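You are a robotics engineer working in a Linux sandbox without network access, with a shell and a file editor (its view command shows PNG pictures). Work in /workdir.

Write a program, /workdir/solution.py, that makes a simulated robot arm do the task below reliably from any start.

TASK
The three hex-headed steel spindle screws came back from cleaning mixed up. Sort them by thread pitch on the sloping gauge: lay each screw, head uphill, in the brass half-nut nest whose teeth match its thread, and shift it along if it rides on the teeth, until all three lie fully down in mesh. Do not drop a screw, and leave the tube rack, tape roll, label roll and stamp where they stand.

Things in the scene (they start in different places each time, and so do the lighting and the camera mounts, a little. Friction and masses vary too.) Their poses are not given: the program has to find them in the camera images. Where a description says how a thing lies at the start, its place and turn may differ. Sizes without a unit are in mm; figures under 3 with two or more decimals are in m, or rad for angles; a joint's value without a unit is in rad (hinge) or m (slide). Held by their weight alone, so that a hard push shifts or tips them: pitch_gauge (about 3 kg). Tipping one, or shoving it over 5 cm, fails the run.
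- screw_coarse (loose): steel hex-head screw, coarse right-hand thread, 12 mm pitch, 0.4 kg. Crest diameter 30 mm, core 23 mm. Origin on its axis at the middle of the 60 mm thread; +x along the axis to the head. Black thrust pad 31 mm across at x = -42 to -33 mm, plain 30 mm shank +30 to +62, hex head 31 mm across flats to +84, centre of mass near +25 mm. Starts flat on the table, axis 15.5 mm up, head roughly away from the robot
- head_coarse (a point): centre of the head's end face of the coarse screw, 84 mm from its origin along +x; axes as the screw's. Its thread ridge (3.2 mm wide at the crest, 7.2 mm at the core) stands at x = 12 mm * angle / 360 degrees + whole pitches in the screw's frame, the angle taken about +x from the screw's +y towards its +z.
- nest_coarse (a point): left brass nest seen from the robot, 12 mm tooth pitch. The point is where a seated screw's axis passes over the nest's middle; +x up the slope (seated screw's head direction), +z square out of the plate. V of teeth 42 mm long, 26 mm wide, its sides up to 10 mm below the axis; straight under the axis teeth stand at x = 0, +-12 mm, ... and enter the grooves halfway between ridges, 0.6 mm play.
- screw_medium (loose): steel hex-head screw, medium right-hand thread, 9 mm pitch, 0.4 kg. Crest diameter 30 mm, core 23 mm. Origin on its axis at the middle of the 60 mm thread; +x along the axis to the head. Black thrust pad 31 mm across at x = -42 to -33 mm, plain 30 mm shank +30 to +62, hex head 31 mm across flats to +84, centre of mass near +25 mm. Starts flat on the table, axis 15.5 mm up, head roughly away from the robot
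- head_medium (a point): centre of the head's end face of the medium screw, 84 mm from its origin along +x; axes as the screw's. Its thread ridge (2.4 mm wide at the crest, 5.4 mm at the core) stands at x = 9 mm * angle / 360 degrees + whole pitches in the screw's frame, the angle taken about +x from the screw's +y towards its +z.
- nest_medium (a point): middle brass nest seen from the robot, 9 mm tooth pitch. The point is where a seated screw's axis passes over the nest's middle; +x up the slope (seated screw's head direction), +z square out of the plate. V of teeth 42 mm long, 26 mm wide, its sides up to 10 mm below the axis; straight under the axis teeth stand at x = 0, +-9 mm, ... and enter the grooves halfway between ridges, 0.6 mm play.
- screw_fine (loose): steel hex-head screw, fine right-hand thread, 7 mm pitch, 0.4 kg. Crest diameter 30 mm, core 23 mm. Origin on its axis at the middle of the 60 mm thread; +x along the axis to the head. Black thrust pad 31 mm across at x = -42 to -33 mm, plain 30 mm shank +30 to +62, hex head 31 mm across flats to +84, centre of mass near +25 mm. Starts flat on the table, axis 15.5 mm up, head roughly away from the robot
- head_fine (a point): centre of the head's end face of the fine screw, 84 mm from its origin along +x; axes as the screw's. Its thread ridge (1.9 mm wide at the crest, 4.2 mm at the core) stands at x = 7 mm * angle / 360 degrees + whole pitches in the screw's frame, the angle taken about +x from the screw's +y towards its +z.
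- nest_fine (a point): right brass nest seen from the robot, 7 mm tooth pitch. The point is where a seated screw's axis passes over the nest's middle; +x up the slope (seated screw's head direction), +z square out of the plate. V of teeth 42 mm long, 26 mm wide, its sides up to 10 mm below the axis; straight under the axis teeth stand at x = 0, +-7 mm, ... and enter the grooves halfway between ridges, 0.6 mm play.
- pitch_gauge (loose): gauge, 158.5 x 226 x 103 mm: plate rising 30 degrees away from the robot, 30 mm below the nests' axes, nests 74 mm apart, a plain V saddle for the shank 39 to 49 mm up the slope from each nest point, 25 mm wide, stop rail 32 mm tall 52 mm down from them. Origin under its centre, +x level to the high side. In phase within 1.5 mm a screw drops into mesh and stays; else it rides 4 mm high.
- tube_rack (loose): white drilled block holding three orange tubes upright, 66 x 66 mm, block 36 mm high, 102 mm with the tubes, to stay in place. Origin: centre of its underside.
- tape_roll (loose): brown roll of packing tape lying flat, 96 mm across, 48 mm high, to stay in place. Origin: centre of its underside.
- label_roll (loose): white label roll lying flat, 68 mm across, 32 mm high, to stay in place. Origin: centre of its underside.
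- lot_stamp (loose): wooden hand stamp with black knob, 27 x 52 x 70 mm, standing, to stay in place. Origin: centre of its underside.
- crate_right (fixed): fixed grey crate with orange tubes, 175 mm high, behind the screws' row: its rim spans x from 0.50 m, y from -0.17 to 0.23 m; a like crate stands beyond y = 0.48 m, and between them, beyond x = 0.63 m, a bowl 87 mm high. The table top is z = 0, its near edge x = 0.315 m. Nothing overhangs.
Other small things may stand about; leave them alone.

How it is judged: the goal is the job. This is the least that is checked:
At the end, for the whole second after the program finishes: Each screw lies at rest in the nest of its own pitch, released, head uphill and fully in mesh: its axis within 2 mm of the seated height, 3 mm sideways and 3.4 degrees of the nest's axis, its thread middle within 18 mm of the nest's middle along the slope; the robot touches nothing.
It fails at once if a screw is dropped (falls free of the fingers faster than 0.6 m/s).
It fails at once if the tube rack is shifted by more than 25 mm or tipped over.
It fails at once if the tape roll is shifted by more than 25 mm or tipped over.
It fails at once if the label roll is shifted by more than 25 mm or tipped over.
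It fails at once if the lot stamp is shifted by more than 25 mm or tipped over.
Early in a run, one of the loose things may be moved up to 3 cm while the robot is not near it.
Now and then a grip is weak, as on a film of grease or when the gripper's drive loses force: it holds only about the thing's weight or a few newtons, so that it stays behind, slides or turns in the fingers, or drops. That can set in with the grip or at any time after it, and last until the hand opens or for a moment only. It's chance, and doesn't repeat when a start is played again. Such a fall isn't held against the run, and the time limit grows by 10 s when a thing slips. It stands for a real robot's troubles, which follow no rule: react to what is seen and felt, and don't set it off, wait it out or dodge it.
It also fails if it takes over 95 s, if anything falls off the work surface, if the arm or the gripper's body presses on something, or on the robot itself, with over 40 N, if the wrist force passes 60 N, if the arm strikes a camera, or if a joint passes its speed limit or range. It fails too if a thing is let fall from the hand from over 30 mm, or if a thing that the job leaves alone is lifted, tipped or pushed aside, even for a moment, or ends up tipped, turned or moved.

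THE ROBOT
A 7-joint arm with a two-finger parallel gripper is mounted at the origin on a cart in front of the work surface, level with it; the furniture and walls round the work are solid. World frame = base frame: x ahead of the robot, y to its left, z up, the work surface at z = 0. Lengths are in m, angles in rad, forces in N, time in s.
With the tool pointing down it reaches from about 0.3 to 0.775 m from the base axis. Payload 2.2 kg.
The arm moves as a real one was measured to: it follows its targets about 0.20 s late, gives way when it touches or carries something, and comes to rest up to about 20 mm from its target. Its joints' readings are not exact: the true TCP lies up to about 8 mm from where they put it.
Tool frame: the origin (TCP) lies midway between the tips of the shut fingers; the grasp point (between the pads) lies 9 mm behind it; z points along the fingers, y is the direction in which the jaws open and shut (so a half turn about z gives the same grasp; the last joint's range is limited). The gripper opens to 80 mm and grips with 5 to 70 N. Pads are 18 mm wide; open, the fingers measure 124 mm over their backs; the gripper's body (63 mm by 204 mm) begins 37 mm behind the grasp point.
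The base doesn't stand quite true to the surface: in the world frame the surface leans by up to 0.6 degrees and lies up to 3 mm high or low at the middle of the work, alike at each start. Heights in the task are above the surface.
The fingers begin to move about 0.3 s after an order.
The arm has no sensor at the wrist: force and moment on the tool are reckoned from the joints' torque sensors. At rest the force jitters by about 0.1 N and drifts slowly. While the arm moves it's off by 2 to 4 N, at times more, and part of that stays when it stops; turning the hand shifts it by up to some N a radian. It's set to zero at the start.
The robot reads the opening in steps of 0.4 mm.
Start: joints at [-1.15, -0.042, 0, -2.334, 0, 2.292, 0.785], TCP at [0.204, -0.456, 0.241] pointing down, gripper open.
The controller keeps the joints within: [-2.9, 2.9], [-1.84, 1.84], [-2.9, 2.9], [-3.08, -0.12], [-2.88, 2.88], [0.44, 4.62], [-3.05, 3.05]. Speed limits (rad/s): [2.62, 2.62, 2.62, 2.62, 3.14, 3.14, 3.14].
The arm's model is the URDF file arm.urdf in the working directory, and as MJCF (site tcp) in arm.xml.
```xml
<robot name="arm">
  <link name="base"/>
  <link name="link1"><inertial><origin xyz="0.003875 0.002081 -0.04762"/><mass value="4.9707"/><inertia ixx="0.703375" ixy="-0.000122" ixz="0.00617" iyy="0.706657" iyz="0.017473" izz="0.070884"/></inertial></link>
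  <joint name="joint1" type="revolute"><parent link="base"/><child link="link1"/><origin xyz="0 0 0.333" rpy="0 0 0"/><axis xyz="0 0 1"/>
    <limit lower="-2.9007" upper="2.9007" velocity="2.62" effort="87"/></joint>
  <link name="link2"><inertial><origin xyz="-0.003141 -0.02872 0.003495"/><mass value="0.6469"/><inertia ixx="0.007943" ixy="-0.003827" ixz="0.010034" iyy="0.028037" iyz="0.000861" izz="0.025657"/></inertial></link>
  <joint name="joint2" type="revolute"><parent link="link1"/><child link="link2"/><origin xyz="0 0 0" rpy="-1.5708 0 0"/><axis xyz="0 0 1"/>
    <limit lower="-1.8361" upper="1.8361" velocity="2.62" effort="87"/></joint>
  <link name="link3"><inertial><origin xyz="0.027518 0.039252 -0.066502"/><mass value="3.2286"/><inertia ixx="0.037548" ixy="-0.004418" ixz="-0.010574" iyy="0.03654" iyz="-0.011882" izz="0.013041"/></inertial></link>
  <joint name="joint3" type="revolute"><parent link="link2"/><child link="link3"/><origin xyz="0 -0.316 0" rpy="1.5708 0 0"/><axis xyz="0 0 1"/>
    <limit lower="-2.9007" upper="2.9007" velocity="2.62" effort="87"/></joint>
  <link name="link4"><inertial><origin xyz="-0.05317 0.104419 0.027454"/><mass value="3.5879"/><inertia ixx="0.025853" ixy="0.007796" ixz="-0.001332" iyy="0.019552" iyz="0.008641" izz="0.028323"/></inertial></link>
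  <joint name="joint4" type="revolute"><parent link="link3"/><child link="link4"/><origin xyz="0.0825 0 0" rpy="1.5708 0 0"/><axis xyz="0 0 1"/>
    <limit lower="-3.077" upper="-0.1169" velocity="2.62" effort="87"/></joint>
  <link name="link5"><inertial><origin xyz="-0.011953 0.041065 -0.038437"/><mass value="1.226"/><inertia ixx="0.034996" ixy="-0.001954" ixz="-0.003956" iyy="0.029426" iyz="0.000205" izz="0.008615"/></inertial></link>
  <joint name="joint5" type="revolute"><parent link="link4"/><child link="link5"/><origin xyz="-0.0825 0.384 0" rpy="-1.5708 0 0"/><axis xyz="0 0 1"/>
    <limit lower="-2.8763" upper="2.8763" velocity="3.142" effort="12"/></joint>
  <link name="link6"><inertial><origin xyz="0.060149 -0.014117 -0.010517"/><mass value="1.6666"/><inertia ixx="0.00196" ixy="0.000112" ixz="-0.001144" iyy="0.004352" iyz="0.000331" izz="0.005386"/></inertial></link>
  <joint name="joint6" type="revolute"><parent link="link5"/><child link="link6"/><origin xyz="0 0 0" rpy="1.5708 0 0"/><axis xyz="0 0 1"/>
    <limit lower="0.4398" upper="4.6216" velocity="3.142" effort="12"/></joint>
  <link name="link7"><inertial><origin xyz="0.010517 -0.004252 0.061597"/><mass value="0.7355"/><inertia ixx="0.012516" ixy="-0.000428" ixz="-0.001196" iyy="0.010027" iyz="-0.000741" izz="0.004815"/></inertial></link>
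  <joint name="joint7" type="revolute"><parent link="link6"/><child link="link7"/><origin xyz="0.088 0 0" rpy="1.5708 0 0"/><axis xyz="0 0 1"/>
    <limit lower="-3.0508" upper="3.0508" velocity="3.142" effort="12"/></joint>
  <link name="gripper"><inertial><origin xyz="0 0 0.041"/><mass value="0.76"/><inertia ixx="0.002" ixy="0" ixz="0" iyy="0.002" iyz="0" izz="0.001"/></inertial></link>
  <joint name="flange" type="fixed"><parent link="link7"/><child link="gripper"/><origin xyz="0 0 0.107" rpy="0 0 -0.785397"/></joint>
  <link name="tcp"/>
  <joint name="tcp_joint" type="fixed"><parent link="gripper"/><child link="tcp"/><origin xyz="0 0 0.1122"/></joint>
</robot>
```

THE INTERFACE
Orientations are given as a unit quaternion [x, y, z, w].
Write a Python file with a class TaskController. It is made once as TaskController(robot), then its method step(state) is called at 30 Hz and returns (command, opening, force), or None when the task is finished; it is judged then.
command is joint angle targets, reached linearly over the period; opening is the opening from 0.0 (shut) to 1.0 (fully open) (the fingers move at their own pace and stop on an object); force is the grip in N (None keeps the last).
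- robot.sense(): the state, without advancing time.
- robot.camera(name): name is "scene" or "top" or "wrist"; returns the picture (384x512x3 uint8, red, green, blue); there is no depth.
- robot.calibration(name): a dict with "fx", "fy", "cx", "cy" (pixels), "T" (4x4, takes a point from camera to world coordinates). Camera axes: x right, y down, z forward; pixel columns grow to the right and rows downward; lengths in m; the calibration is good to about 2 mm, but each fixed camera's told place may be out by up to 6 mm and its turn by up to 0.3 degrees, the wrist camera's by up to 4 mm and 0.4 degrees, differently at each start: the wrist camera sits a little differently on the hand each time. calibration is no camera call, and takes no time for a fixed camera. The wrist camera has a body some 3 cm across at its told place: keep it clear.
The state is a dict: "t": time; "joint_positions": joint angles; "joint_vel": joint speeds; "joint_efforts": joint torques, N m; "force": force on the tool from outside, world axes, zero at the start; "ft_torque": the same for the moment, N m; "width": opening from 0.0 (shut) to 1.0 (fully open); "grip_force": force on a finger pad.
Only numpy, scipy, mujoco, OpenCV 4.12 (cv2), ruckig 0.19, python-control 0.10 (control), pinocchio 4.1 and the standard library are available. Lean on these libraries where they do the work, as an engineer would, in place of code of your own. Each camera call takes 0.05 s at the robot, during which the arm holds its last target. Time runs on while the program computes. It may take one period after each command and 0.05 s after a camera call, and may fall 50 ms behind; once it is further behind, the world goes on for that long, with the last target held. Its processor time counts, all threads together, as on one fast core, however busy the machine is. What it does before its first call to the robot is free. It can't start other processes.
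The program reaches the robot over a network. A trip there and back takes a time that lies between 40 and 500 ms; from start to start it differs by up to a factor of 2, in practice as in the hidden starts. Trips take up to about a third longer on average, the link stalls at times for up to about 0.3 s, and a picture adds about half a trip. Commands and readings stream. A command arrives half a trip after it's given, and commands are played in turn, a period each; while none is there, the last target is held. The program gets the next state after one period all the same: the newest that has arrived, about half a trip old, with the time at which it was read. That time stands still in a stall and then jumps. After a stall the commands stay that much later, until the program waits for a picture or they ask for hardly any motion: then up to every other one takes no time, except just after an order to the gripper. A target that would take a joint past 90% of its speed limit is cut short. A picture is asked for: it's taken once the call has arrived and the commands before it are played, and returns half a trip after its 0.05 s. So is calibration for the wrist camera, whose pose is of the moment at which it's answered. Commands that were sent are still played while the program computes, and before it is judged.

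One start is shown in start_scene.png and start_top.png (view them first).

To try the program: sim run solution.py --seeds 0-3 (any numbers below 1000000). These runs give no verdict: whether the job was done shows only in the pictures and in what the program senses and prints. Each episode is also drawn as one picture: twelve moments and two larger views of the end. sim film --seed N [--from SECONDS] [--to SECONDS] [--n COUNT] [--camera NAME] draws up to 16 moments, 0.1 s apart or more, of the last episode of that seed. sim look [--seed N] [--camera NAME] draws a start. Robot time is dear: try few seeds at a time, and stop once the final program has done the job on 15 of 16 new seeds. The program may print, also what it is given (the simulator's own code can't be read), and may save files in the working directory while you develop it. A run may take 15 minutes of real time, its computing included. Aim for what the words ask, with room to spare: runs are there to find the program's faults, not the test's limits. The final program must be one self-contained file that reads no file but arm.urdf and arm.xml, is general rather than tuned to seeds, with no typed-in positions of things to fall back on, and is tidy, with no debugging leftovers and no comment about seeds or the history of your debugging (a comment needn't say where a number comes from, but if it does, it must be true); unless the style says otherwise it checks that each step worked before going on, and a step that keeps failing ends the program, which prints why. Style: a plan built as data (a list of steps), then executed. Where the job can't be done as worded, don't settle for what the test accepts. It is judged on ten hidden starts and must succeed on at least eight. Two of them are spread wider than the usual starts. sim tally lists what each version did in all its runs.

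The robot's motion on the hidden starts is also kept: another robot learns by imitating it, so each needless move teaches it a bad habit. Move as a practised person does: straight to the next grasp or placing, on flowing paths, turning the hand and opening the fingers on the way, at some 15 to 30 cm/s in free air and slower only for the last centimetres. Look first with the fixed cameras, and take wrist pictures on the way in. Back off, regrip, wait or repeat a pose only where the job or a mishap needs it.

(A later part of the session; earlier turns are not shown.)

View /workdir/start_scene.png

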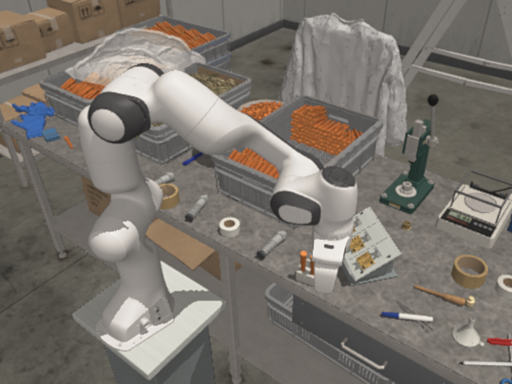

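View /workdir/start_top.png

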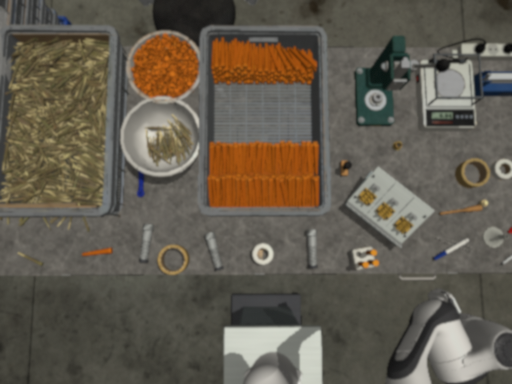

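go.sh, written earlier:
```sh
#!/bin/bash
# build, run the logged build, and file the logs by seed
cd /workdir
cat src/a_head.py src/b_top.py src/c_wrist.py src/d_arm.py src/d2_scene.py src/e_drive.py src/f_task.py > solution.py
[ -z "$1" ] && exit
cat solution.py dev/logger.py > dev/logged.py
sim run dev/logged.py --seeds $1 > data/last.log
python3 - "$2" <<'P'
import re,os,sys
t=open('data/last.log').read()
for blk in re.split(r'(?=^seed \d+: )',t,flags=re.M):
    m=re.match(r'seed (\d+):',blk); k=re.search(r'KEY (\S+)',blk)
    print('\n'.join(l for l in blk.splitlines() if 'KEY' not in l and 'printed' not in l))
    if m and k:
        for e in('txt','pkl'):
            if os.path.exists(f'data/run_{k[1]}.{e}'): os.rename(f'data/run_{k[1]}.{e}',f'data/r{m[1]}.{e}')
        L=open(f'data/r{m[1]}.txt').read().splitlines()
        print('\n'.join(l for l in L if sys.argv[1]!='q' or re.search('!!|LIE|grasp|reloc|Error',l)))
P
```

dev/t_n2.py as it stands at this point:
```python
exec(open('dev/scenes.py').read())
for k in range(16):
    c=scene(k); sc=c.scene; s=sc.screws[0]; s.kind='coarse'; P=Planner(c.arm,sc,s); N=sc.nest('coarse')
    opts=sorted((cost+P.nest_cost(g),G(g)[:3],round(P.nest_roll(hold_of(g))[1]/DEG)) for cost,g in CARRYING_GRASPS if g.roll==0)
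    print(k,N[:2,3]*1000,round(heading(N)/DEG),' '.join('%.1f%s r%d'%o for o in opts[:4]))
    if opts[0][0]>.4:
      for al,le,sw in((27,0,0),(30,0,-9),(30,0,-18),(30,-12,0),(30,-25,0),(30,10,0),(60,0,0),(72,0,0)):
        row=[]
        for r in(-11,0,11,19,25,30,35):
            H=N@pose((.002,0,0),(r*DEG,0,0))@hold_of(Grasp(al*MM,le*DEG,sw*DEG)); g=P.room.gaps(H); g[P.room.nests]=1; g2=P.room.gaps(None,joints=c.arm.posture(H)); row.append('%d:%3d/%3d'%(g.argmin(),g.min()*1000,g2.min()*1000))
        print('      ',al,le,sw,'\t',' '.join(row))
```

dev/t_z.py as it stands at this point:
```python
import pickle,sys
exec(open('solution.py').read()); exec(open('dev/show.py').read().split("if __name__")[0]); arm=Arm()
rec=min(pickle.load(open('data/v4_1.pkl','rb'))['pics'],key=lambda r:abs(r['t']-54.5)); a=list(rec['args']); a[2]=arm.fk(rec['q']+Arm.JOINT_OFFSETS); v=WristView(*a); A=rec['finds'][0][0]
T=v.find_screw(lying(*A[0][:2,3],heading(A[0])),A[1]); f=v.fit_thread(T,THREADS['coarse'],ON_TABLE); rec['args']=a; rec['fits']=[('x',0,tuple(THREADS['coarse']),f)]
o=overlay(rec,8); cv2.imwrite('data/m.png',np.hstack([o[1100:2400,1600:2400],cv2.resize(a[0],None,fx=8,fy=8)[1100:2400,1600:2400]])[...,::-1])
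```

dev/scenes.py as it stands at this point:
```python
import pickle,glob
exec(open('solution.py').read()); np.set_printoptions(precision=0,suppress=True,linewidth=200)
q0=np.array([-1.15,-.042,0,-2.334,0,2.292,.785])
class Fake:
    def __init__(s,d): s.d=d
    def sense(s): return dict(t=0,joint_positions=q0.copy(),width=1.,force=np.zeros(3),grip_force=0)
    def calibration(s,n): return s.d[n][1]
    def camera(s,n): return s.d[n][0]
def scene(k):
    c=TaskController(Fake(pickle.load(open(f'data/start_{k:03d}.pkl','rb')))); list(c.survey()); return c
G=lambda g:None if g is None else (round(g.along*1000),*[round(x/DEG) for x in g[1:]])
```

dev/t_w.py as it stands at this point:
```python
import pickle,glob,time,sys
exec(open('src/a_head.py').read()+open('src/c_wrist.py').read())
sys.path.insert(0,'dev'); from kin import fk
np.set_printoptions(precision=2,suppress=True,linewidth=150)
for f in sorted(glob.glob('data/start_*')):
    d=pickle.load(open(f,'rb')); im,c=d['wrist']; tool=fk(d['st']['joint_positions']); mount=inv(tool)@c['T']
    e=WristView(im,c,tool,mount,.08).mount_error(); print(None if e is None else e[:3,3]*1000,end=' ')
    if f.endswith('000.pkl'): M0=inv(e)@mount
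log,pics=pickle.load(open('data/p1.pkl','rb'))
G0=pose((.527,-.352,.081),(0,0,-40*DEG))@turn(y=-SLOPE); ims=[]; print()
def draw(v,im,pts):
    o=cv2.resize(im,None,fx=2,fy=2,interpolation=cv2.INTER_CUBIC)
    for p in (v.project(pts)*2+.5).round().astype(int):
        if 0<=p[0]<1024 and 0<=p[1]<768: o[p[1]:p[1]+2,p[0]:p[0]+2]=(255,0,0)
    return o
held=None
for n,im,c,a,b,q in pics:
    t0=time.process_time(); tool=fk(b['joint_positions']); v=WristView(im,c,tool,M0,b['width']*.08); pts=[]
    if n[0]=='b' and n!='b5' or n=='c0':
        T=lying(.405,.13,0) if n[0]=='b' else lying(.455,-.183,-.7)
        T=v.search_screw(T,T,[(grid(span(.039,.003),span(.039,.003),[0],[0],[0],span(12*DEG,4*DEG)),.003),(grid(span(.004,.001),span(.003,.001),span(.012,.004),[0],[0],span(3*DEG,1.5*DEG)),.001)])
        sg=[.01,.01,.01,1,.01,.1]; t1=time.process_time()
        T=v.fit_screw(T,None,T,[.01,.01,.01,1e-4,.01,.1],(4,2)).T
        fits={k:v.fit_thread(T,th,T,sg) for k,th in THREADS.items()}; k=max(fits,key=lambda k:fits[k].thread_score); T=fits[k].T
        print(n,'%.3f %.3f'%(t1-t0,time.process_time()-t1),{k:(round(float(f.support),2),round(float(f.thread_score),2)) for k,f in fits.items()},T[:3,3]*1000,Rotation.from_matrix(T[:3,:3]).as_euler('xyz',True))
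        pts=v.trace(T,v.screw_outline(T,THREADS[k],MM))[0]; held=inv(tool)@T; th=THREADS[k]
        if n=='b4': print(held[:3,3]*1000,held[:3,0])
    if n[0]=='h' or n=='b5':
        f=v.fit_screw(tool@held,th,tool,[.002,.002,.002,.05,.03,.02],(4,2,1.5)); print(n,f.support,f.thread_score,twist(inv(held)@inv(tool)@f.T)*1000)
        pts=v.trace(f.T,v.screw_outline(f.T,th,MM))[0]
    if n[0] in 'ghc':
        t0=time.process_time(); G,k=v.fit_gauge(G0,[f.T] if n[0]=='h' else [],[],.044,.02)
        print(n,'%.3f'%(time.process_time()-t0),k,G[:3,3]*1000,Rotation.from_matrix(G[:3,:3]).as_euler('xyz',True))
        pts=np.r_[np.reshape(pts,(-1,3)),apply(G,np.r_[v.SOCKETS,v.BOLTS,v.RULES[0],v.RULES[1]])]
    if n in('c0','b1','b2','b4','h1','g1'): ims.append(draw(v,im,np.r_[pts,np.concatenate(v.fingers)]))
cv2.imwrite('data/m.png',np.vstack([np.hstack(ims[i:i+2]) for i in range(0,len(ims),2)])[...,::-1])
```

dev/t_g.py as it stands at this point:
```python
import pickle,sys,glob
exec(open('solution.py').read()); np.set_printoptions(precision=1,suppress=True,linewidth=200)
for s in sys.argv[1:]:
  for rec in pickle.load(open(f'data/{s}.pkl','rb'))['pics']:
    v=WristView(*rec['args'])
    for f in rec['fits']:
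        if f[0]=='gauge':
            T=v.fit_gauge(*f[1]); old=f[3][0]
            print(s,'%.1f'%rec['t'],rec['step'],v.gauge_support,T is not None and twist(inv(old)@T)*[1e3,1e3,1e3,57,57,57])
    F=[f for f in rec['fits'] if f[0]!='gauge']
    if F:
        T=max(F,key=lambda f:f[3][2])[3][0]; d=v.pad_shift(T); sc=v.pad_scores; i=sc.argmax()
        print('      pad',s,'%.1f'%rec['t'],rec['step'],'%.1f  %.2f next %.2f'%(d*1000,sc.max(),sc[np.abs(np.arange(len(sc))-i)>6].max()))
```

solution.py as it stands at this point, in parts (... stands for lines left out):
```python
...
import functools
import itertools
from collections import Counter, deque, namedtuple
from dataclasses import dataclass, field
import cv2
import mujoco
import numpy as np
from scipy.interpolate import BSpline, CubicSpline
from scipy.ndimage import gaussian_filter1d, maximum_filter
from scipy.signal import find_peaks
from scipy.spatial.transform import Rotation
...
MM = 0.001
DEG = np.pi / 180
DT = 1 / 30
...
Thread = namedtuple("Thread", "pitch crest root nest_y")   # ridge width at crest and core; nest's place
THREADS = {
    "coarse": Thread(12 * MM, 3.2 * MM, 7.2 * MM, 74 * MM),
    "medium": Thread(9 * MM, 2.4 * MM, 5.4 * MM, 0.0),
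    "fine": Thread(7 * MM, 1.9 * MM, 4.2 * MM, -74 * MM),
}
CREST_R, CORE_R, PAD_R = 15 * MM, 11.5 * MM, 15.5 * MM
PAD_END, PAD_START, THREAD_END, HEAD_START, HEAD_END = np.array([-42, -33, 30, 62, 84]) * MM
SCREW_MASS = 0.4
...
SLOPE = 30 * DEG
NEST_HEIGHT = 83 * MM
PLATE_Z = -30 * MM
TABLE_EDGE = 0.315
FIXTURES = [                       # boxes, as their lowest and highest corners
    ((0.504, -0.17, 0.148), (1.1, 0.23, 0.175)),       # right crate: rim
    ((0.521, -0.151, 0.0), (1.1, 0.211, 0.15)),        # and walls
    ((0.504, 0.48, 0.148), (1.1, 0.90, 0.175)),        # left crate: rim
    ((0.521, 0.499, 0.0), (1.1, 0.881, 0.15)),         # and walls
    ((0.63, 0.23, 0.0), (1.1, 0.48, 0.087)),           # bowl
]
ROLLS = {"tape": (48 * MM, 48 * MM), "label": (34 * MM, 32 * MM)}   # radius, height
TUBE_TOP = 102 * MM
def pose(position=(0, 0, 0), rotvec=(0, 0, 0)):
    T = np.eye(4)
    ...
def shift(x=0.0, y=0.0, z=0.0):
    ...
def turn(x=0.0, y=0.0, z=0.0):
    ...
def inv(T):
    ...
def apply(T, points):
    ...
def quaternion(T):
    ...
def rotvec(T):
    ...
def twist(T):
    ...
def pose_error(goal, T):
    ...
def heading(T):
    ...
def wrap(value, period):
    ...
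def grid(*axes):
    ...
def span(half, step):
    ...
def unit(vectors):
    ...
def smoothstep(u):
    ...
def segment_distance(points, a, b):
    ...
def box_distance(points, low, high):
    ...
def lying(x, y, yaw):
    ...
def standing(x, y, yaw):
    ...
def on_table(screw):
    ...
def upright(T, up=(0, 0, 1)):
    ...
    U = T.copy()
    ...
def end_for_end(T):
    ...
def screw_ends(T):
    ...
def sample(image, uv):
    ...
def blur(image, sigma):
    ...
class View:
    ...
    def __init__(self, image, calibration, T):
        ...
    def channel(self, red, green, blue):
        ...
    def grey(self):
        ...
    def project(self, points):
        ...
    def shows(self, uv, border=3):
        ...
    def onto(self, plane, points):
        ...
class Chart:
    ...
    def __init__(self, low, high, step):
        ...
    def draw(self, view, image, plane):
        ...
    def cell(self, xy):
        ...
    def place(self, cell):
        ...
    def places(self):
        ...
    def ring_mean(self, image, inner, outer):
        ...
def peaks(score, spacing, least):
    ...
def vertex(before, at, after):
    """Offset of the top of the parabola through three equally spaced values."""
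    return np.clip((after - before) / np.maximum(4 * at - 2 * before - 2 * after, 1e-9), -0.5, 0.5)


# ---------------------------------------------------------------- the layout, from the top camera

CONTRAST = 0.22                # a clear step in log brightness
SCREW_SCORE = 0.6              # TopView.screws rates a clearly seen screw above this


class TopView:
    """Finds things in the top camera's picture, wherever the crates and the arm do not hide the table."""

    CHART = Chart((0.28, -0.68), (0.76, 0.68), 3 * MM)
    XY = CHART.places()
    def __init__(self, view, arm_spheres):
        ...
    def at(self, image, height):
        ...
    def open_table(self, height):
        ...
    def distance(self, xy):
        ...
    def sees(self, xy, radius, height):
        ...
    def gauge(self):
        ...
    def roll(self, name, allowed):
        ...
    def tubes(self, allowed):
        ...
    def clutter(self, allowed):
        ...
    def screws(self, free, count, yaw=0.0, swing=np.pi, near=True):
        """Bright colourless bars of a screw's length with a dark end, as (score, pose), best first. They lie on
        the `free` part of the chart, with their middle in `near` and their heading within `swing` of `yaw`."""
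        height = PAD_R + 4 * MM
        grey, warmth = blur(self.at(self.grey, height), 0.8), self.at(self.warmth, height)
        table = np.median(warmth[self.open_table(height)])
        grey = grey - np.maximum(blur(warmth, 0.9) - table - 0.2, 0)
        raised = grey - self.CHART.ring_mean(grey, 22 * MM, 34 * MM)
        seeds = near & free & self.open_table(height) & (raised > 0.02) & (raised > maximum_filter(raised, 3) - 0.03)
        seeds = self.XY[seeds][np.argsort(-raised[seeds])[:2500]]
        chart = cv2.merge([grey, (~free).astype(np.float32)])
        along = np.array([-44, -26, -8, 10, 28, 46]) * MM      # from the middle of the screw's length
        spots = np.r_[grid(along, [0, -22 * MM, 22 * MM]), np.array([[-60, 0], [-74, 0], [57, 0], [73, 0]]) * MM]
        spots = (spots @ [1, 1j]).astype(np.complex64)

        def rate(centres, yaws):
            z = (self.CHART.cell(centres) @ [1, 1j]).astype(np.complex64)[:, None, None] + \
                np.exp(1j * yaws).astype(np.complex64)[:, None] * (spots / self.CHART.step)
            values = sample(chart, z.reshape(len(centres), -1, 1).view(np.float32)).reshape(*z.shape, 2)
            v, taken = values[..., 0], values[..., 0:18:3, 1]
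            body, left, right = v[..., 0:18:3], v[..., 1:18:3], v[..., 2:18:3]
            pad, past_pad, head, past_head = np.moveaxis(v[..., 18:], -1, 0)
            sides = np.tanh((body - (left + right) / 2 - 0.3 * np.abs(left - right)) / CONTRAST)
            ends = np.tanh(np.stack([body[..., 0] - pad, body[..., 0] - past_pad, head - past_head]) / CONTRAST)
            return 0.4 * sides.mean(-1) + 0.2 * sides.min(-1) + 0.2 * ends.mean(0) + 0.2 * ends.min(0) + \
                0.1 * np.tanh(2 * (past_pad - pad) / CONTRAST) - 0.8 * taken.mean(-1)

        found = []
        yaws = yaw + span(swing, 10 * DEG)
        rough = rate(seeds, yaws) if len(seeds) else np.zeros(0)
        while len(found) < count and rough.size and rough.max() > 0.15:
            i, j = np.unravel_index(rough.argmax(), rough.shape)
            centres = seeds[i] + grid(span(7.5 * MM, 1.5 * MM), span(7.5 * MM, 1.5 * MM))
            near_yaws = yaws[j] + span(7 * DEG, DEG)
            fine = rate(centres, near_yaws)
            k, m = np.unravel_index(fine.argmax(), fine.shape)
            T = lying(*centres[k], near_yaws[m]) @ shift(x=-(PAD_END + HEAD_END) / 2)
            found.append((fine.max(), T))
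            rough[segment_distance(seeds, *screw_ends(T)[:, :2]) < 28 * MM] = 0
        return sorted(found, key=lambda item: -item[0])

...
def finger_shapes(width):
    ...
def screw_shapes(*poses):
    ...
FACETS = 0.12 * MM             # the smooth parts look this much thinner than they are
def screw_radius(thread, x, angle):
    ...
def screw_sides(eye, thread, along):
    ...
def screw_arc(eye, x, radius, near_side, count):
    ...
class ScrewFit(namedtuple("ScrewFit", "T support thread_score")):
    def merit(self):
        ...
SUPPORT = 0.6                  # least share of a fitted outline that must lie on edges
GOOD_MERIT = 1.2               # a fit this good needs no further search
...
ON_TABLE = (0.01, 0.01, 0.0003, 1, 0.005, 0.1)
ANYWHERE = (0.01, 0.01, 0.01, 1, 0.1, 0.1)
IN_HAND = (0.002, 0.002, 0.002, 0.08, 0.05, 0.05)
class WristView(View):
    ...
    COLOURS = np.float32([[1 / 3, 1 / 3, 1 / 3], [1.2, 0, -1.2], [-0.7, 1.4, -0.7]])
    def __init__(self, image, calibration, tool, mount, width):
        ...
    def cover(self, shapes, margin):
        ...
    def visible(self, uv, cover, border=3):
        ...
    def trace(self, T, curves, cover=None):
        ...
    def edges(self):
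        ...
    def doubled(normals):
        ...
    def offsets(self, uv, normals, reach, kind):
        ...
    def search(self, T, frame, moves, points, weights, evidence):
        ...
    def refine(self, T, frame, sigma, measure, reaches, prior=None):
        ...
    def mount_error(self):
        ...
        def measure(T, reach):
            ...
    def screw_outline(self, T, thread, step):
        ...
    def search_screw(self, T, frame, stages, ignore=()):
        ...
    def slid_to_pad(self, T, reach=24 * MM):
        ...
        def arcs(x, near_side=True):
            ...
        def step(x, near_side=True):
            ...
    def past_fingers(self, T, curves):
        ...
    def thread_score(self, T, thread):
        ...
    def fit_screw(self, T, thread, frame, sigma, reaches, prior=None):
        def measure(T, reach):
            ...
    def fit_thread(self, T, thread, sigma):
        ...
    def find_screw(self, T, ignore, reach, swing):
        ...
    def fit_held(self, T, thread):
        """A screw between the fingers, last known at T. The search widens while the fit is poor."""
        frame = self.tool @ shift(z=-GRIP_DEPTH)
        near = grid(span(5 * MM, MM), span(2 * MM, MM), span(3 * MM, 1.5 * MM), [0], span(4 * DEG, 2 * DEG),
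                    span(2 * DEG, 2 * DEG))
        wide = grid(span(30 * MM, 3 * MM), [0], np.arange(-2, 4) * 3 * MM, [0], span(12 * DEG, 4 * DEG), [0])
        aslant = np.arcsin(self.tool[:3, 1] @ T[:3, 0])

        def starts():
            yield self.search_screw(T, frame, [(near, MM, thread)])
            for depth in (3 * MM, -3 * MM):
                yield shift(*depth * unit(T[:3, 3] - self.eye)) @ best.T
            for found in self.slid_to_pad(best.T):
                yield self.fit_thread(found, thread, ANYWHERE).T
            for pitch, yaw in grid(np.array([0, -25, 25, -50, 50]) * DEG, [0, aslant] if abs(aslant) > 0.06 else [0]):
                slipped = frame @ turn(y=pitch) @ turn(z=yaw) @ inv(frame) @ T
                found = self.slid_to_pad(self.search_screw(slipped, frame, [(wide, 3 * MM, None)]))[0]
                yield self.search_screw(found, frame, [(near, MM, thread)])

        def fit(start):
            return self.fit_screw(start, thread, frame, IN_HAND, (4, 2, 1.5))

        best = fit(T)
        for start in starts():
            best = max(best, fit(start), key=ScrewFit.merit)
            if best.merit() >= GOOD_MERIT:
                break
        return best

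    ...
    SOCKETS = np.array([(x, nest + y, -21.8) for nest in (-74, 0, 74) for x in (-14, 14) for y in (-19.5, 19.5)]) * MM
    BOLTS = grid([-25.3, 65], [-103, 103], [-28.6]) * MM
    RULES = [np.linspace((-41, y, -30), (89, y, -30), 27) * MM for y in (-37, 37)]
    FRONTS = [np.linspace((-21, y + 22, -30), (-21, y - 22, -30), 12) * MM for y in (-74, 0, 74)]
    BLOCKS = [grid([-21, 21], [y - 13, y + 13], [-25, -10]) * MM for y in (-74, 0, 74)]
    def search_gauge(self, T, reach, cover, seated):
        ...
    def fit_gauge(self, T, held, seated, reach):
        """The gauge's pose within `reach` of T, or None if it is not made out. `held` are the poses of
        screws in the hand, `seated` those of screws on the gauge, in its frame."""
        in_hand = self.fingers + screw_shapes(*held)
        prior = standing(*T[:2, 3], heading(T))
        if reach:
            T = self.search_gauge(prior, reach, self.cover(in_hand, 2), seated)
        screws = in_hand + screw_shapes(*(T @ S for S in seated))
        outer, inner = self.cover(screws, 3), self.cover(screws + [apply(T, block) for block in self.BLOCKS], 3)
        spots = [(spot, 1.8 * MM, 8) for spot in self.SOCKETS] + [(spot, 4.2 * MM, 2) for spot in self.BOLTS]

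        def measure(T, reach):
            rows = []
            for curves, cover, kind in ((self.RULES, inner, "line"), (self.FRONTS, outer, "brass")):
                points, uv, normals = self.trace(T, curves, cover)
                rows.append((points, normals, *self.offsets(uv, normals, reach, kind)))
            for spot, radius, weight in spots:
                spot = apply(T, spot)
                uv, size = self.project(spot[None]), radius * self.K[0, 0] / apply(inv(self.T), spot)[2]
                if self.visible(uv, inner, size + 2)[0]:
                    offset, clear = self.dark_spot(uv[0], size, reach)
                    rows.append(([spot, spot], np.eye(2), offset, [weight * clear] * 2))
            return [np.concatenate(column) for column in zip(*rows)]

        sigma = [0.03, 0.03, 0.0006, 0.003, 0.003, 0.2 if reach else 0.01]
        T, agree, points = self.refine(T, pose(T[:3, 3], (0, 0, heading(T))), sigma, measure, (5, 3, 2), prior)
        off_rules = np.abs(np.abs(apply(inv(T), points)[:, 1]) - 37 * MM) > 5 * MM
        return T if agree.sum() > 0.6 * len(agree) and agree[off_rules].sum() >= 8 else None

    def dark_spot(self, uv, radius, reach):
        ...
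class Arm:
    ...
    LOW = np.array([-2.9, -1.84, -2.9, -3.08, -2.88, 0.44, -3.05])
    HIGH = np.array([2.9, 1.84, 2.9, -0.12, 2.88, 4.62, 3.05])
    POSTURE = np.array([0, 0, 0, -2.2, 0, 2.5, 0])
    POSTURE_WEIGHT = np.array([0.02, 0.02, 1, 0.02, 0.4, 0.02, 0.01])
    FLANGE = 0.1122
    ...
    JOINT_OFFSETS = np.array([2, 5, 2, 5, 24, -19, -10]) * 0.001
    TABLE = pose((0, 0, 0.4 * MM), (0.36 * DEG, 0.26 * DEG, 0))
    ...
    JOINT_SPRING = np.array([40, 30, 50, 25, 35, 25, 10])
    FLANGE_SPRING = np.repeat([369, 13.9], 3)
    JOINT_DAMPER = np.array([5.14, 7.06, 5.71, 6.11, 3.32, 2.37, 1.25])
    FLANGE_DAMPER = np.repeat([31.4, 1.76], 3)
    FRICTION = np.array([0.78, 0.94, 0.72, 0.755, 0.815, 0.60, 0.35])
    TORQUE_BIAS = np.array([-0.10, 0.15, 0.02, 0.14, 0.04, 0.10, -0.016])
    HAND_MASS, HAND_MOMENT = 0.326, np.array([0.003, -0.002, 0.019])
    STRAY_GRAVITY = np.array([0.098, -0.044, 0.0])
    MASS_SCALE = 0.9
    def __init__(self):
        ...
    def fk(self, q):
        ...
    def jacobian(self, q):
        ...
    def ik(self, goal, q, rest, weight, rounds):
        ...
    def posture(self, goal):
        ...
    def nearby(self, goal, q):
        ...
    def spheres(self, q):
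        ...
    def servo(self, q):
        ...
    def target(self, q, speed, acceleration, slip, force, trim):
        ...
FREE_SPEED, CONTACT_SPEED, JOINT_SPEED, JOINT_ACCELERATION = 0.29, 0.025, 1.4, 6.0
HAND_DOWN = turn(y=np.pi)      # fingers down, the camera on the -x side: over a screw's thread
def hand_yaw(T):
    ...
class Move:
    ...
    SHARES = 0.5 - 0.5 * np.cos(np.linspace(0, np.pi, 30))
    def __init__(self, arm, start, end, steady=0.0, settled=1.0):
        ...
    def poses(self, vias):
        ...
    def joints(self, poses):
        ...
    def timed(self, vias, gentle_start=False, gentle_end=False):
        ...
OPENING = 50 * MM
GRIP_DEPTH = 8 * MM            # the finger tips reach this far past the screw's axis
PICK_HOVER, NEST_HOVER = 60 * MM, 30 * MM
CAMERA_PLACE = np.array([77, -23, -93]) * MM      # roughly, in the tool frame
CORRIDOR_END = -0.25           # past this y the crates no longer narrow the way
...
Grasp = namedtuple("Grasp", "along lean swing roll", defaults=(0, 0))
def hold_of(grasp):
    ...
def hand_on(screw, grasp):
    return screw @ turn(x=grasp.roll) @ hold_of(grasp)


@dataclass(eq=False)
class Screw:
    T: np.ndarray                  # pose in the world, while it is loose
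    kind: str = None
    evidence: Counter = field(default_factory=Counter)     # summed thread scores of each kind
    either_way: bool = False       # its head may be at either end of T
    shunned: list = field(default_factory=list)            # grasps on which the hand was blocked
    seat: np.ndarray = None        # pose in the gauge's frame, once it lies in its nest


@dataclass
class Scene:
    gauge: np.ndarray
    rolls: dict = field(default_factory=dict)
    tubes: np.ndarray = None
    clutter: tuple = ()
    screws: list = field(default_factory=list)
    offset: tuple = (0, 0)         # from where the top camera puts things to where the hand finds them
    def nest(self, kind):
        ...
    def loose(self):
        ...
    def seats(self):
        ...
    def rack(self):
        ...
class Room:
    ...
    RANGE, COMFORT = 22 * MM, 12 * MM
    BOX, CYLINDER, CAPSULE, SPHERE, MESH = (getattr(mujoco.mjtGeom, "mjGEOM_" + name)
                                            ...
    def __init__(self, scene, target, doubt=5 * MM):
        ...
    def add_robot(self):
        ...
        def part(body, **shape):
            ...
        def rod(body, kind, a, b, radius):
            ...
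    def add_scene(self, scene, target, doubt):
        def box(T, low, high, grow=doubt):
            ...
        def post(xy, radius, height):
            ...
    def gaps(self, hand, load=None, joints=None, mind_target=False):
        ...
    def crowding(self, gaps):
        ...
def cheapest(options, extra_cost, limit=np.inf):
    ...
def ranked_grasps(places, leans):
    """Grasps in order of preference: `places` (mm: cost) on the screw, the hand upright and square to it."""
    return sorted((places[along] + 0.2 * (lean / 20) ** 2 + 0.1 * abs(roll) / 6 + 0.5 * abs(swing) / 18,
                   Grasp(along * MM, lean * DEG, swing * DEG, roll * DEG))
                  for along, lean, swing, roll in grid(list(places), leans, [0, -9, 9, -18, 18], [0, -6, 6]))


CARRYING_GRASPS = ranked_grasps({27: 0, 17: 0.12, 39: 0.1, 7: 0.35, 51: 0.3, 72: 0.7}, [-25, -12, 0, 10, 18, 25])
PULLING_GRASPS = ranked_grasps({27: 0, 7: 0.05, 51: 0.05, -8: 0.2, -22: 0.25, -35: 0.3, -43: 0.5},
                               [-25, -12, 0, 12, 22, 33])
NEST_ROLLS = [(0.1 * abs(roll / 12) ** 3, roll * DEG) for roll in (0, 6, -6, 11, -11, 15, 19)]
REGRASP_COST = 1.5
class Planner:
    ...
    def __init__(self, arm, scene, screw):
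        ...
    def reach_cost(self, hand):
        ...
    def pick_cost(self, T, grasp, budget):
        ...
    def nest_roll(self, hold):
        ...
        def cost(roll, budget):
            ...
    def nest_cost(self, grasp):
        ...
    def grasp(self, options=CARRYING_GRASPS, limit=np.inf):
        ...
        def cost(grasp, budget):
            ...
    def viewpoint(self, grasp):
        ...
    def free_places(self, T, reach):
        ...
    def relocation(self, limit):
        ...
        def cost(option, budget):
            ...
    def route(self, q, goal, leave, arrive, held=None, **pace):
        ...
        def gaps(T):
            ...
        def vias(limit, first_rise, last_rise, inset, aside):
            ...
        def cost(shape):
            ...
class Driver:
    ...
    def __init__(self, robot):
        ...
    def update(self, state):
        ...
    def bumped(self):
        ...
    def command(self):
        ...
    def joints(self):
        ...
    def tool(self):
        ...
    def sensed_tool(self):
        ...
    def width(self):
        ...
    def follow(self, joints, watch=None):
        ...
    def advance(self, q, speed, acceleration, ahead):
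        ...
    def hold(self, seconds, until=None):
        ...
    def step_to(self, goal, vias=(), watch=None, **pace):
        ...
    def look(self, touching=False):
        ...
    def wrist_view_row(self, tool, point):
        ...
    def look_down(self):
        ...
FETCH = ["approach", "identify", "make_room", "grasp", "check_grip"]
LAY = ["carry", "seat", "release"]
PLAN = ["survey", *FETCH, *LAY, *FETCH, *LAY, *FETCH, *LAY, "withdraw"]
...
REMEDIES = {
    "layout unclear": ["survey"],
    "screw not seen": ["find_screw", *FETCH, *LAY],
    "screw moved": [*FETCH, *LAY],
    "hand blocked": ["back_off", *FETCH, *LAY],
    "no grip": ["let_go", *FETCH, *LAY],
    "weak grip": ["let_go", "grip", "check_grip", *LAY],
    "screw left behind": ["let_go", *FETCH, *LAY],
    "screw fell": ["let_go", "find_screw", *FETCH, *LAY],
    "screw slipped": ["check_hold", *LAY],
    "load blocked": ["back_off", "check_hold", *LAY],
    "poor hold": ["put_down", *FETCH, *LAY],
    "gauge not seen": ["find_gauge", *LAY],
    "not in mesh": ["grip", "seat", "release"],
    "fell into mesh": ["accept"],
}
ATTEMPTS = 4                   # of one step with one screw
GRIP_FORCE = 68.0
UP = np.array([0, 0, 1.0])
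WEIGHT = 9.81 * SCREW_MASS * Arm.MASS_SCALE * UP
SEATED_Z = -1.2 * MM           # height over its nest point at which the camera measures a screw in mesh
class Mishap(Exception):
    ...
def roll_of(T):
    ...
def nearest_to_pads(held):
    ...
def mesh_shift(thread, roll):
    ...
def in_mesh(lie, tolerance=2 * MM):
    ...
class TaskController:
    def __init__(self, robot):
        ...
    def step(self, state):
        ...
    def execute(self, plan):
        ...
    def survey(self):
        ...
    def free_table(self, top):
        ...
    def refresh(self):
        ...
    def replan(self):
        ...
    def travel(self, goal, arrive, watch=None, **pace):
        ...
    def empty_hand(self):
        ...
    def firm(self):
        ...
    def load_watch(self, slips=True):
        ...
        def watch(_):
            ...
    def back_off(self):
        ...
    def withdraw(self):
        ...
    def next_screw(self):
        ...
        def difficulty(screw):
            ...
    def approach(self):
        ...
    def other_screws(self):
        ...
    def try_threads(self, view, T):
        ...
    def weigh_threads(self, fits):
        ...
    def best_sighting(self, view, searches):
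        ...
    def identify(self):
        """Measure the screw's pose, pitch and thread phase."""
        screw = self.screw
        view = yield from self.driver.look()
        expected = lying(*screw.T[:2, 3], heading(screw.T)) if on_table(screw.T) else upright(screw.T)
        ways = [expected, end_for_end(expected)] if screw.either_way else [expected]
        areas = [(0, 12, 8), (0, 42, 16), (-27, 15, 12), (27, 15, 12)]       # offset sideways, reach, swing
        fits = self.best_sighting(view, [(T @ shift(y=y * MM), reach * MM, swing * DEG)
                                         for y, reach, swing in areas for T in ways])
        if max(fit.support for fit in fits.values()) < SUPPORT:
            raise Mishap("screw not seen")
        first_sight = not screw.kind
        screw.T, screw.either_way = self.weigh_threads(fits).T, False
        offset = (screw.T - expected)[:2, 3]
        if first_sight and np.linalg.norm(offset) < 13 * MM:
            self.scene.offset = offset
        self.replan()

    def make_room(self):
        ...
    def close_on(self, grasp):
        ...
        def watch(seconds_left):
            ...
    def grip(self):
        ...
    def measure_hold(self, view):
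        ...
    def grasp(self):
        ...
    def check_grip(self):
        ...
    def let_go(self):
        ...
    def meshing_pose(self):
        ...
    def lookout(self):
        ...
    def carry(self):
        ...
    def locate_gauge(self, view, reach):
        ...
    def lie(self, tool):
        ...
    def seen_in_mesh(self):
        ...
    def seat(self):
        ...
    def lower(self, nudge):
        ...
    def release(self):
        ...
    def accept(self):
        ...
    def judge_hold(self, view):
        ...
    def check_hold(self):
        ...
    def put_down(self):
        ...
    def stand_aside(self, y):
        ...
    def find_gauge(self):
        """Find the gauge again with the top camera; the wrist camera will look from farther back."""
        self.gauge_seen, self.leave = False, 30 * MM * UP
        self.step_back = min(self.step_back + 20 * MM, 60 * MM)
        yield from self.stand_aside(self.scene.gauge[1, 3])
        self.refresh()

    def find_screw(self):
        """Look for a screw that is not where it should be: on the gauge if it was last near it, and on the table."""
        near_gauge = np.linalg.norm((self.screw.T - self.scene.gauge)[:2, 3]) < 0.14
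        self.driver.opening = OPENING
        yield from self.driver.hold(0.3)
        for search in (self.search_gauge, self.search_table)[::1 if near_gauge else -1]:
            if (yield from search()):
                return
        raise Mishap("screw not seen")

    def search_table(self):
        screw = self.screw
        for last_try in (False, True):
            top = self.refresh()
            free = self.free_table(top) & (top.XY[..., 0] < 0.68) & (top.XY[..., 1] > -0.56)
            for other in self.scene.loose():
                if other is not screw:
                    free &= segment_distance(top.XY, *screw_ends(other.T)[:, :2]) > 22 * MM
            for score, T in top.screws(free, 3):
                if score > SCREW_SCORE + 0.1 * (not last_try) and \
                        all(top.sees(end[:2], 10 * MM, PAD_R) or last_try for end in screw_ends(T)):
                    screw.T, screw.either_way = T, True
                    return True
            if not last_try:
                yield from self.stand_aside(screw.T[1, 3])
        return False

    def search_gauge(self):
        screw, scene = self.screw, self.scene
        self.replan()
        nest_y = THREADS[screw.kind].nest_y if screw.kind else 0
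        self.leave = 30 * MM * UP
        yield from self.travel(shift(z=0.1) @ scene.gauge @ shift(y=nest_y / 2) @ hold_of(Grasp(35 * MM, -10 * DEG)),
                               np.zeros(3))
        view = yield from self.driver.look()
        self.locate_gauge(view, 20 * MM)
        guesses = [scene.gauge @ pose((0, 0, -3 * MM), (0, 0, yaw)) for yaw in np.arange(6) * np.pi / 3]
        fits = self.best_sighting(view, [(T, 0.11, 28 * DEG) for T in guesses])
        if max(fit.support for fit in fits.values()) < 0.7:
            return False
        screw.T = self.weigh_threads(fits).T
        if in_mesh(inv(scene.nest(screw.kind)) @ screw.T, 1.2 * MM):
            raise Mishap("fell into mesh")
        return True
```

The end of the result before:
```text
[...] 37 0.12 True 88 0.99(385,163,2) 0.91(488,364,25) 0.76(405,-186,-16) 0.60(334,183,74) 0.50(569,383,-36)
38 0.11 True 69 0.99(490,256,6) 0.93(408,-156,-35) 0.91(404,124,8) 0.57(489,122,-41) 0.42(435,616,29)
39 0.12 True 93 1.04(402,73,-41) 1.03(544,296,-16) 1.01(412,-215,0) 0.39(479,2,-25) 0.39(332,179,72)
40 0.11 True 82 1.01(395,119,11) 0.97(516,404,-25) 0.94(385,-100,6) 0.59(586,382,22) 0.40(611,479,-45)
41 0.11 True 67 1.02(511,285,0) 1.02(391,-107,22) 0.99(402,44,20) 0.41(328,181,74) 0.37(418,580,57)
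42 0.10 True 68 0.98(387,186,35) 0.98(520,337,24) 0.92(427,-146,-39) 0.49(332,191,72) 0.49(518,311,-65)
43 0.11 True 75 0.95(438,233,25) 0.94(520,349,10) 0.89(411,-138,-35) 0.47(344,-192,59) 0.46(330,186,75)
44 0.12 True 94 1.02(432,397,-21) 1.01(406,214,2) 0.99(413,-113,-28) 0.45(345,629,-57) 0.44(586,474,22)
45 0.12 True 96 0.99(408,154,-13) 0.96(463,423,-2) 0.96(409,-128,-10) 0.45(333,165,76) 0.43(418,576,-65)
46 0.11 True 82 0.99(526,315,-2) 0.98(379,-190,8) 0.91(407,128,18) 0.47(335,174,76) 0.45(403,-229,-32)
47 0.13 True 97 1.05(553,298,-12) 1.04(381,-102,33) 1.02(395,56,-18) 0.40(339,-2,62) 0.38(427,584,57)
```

```bash
cd /workdir && cat > dev/t_zoom.py <<'E'
import sys
exec(open('dev/scenes.py').read()); out=[]
for k,x,y in((21,.565,.285),(37,.425,-.19),(35,.425,-.09),(1,.56,.27),(20,.56,-.19),(22,.37,.25)):
    c=scene(k); t=c.driver.look_down(); ch=Chart((x-.12,y-.08),(x+.12,y+.08),.0005)
    im=np.exp(ch.draw(t.view,t.view.log,shift(z=.0195)))-8; out.append(np.clip(im*1.3,0,255).astype(np.uint8).transpose(1,0,2)[::-1,::-1])
cv2.imwrite('data/m.png',np.hstack(out)[...,::-1])
E
python3 dev/t_zoom.py
```

View /workdir/data/m.png

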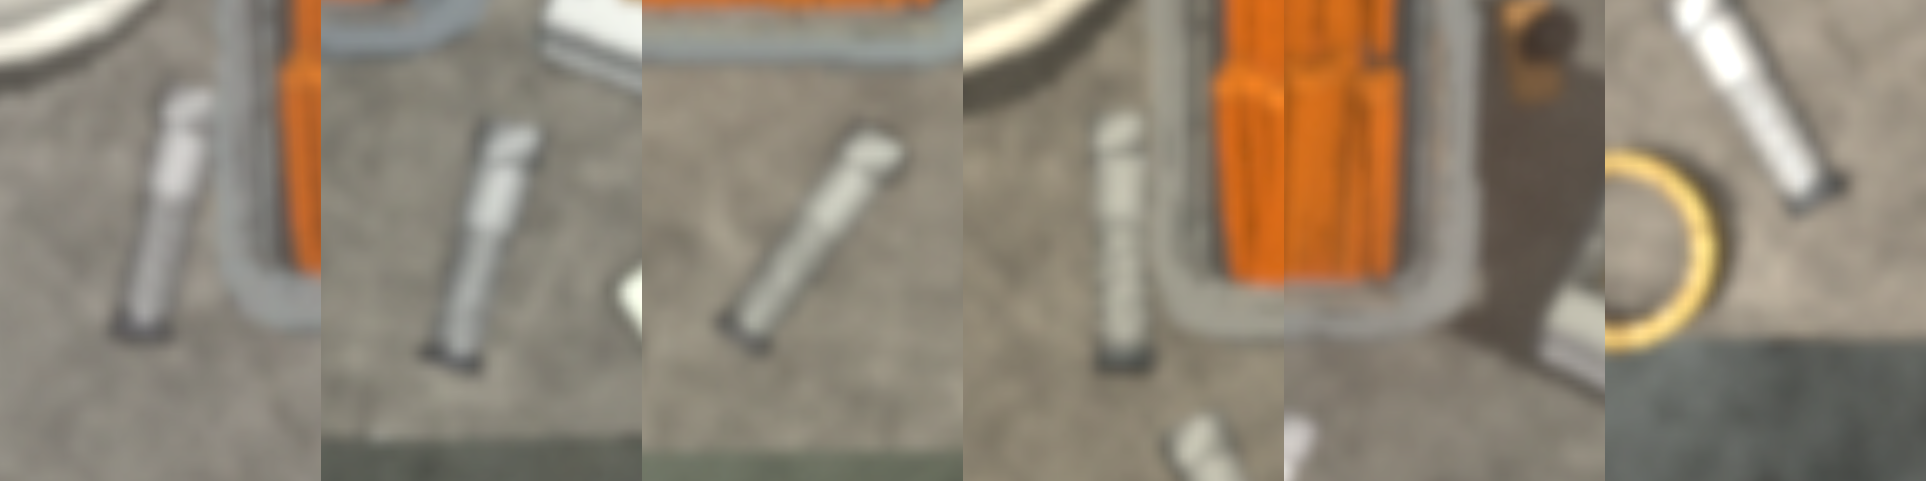

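```bash
cd /workdir && python3 - <<'E'
exec(open('dev/ed.py').read())
e=Ed('b_top.py')
e.rep("chart = cv2.merge([grey, (~free).astype(np.float32)])","chart = cv2.merge([grey, np.maximum(~free, 0.4 * ~self.open_table(height)).astype(np.float32)])")
e.save()
E
dev/go.sh; cat > dev/t_tune.py <<'E'
import sys
base=open('dev/scenes.py').read(); src=open('solution.py').read()
def load(reps):
    s=src
    for a,b in reps: assert a in s,a; s=s.replace(a,b)
    g={}; exec(base.replace("open('solution.py').read()","S"),dict_:=dict(S=s)); return dict_
import numpy as np
def run(reps):
    g=load(reps); TV=g['TopView']; f=TV.screws; L=[]
    def scr(s,*a,**w): r=f(s,*a,**w); L.append(r); return r
    TV.screws=scr
    for k in range(48): g['scene'](k)
    return L
ref=run([]); truth=[[T for _,T in l[:3]] for l in ref]; g=load([]); truth[21][2]=g['lying'](.553,.289,-.2)
S22="[0, -22 * MM, 22 * MM]"
for name,reps in [('base',[]),('14',[(S22,"[0, -14 * MM, 14 * MM]")]),('16',[(S22,"[0, -16 * MM, 16 * MM]")]),
   ('14b',[(S22,"[0, -14 * MM, 14 * MM]"),("height), 0.8)","height), 0.5)")]),
   ('14bc',[(S22,"[0, -14 * MM, 14 * MM]"),("height), 0.8)","height), 0.5)"),("CONTRAST = 0.22","CONTRAST = 0.15")]),
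   ('14br',[(S22,"[0, -14 * MM, 14 * MM]"),("height), 0.8)","height), 0.5)"),("raised = grey - self.CHART.ring_mean(grey, 22 * MM, 34 * MM)","raised = blur(grey, 0.7) - self.CHART.ring_mean(grey, 11 * MM, 20 * MM)")]),
   ('14brp',[(S22,"[0, -14 * MM, 14 * MM]"),("height), 0.8)","height), 0.5)"),("raised = grey - self.CHART.ring_mean(grey, 22 * MM, 34 * MM)","raised = blur(grey, 0.7) - self.CHART.ring_mean(grey, 11 * MM, 20 * MM)"),("body[..., 0] - past_pad, head","body[..., 4] - past_pad, head")]),
   ]:
    L=run(reps); tr=[];fa=[];er=[]
    for k,l in enumerate(L):
        d=np.array([[np.linalg.norm((T-U)[:2,3]) for U in truth[k]] for _,T in l]); sc=np.array([s for s,_ in l])
        tr+=[(round(float(sc[d[:,j]<.02].max(initial=0)),2),k) for j in range(3)]; fa.append((round(float(sc[d.min(1)>.02].max(initial=0)),2),k)); er+=list(d.min(0))
    print(name,sorted(tr)[:5],sorted(fa)[-4:],'err %.1f'%(np.quantile(er,.95)*1e3))
E
OMP_NUM_THREADS=1 python3 dev/t_tune.py
```

```text
base [(0.0, 21), (0.76, 37), (0.82, 35), (0.84, 1), (0.85, 4)] [(0.55, 31), (0.6, 37), (0.7, 22), (0.71, 20)] err 0.0
14 [(0.77, 37), (0.83, 21), (0.83, 33), (0.85, 10), (0.86, 1)] [(0.55, 24), (0.56, 3), (0.57, 22), (0.61, 20)] err 2.5
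16 [(0.78, 37), (0.82, 21), (0.85, 33), (0.87, 1), (0.88, 1)] [(0.55, 24), (0.57, 3), (0.63, 22), (0.65, 20)] err 2.4
14b [(0.8, 37), (0.86, 21), (0.87, 33), (0.88, 1), (0.88, 1)] [(0.54, 20), (0.55, 3), (0.57, 24), (0.58, 22)] err 3.0
14bc [(0.92, 37), (0.99, 21), (0.99, 33), (1.0, 1), (1.0, 1)] [(0.63, 3), (0.66, 24), (0.68, 20), (0.71, 22)] err 3.2
14br [(0.8, 37), (0.86, 21), (0.87, 33), (0.88, 1), (0.88, 1)] [(0.54, 20), (0.54, 32), (0.56, 8), (0.58, 22)] err 3.0
14brp [(0.86, 20), (0.87, 33), (0.89, 1), (0.9, 10), (0.92, 21)] [(0.54, 32), (0.54, 37), (0.55, 20), (0.59, 22)] err 3.8
```

```bash
cd /workdir && python3 - <<'E'
exec(open('dev/ed.py').read())
e=Ed('b_top.py')
e.rep("[0, -22 * MM, 22 * MM]","[0, -14 * MM, 14 * MM]").rep("height), 0.8)","height), 0.5)").rep("raised = grey - self.CHART.ring_mean(grey, 22 * MM, 34 * MM)","raised = blur(grey, 0.7) - self.CHART.ring_mean(grey, 11 * MM, 20 * MM)").rep("body[..., 0] - past_pad, head","body[..., 4] - past_pad, head").rep("SCREW_SCORE = 0.6 ","SCREW_SCORE = 0.7 ")
e.save()
e=Ed('c_wrist.py')
e.rep('''            best = max(best, fit(start), key=ScrewFit.merit)
''','''            rival = fit(start)
            best = rival if rival.merit() > best.merit() + 0.03 else best
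''')
e.save()
e=Ed('d2_scene.py')
e.rep("0.5 * abs(swing) / 18","0.8 * abs(swing) / 18")
e.rep("    offset: tuple","    vacant: list = field(default_factory=list)             # places where a screw was looked for in vain\n    offset: tuple")
e.save()
e=Ed('f_task.py')
e.rep('''        if max(fit.support for fit in fits.values()) < SUPPORT:
            raise Mishap("screw not seen")''','''        if max(fit.support for fit in fits.values()) < SUPPORT:
            self.scene.vacant.append(screw_ends(expected).mean(0))
            raise Mishap("screw not seen")''')
e.between("    def find_screw(self):","",'''    def find_screw(self):
        """Look for a screw that is not where it should be; first on the gauge if it was lost over it."""
        lost = apply(inv(self.scene.gauge), self.screw.T[:3, 3])
        over_gauge = not on_table(self.screw.T) and lost[0] > -0.07 and abs(lost[1]) < 0.13
        self.driver.opening = OPENING
        yield from self.driver.hold(0.3)
        for search in (self.search_gauge, self.search_table)[::1 if over_gauge else -1]:
            if (yield from search()):
                return
        raise Mishap("screw lost")

    def search_table(self):
        """Take the best likeness of a screw in the top picture; if there is no clear one, get out of the way."""
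        screw, scene = self.screw, self.scene
        for out_of_the_way in (False, True):
            top = self.refresh()
            free = self.free_table(top)
            for other in scene.loose():
                if other is not screw:
                    free &= segment_distance(top.XY, *screw_ends(other.T)[:, :2]) > 20 * MM
            found = [(score - 0.3 * sum(np.linalg.norm(screw_ends(T).mean(0) - p) < 20 * MM for p in scene.vacant), T)
                     for score, T in top.screws(free, 5, near=(top.XY[..., 0] < 0.68) & (top.XY[..., 1] > -0.56))
                     if out_of_the_way or all(top.sees(end[:2], 10 * MM, PAD_R) for end in screw_ends(T))]
            score, T = max(found, key=lambda item: item[0], default=(0, None))
            if score > SCREW_SCORE - 0.15 * out_of_the_way:
                screw.T, screw.either_way = T, True
                return True
            if not out_of_the_way:
                yield from self.stand_aside(screw.T[1, 3])
        return False

    def search_gauge(self):
        """Look at the whole gauge with the wrist camera: along its nests and lanes, then in any direction."""
        screw, scene = self.screw, self.scene
        self.replan()
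        self.leave = 30 * MM * UP
        yield from self.travel(shift(z=0.09) @ scene.gauge @ shift(y=-20 * MM) @ hold_of(Grasp(0, 0)), np.zeros(3))
        view = yield from self.driver.look()
        self.locate_gauge(view, 20 * MM)
        lanes = [(scene.gauge @ pose(np.array([-5, y, z]) * MM), 18 * MM, 12 * DEG)
                 for y, z in ((0, 0), (74, 0), (-74, 0), (37, -13), (-37, -13))]
        across = [(scene.gauge @ turn(z=yaw), 0.11, 28 * DEG) for yaw in np.arange(6) * np.pi / 3]
        fits = self.best_sighting(view, lanes + across)
        if max(fit.support for fit in fits.values()) < SUPPORT + 0.1:
            return False
        screw.T = self.weigh_threads(fits).T
        if in_mesh(inv(scene.nest(screw.kind)) @ screw.T, 1.5 * MM):
            raise Mishap("fell into mesh")
        return True
''')
e.save()
E
dev/go.sh; cat > dev/t_g.py <<'E'
import pickle,sys,glob
src=open('solution.py').read().replace("        off_rules =","        self.dbg=T,agree,points\n        off_rules =")
exec(src); np.set_printoptions(precision=1,suppress=True,linewidth=200); SC=[1e3,1e3,1e3,57,57,57]; rng=np.random.default_rng(0); res=[]
for s in sys.argv[1:]:
  for rec in pickle.load(open(f'data/{s}.pkl','rb'))['pics']:
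    v=WristView(*rec['args'])
    for f in rec['fits']:
        if f[0]=='gauge':
            a=f[1]; T0=v.fit_gauge(f[3][0],a[1],a[2],0); T,ag,_=v.dbg
            out='%s %.1f %s agree %d/%d '%(s,rec['t'],rec['step'],ag.sum(),len(ag))+('LOCAL NONE' if T0 is None else ''); bad=T0 is None
            if a[3] and T0 is not None:
                for i in range(6):
                    an=rng.uniform(0,7); d=np.array([np.cos(an),np.sin(an)])*(rng.uniform(.015,.036) if i>2 else rng.uniform(0,.009))
                    r=v.fit_gauge(standing(*T0[:2,3]+d,heading(T0)+rng.uniform(-.04,.04)),a[1],a[2],a[3])
                    ok=r is not None and np.abs((r-T0)[:3,3]).max()<.0009; res.append(ok); bad|=not ok
                    out+='.' if ok else ' %s%s'%('N' if r is None else 'X',twist(inv(T0)@v.dbg[0])*SC)
            if bad: print(out)
print(np.mean(res),len(res))
E
OMP_NUM_THREADS=1 python3 dev/t_g.py v7_{16..23} v5_2 v5_5 v5_7 v5_12 v6_8 v6_13
```

```text
v7_16 20.4 seat agree 23/34 . N[-8.6 -0.5  5.1  0.3 -0.   0.5] N[-8.6 -0.5  5.1  0.3 -0.   0.5] N[-8.5 -0.5  5.1  0.3 -0.   0.5]. N[-8.6 -0.5  5.1  0.3 -0.   0.5]
v7_16 25.6 seat agree 20/25 .... X[ 0.5  1.3 -0.2 -0.3 -0.  -0.4].
v7_17 22.4 release agree 42/70 LOCAL NONE
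0.9822695035460993 282
```

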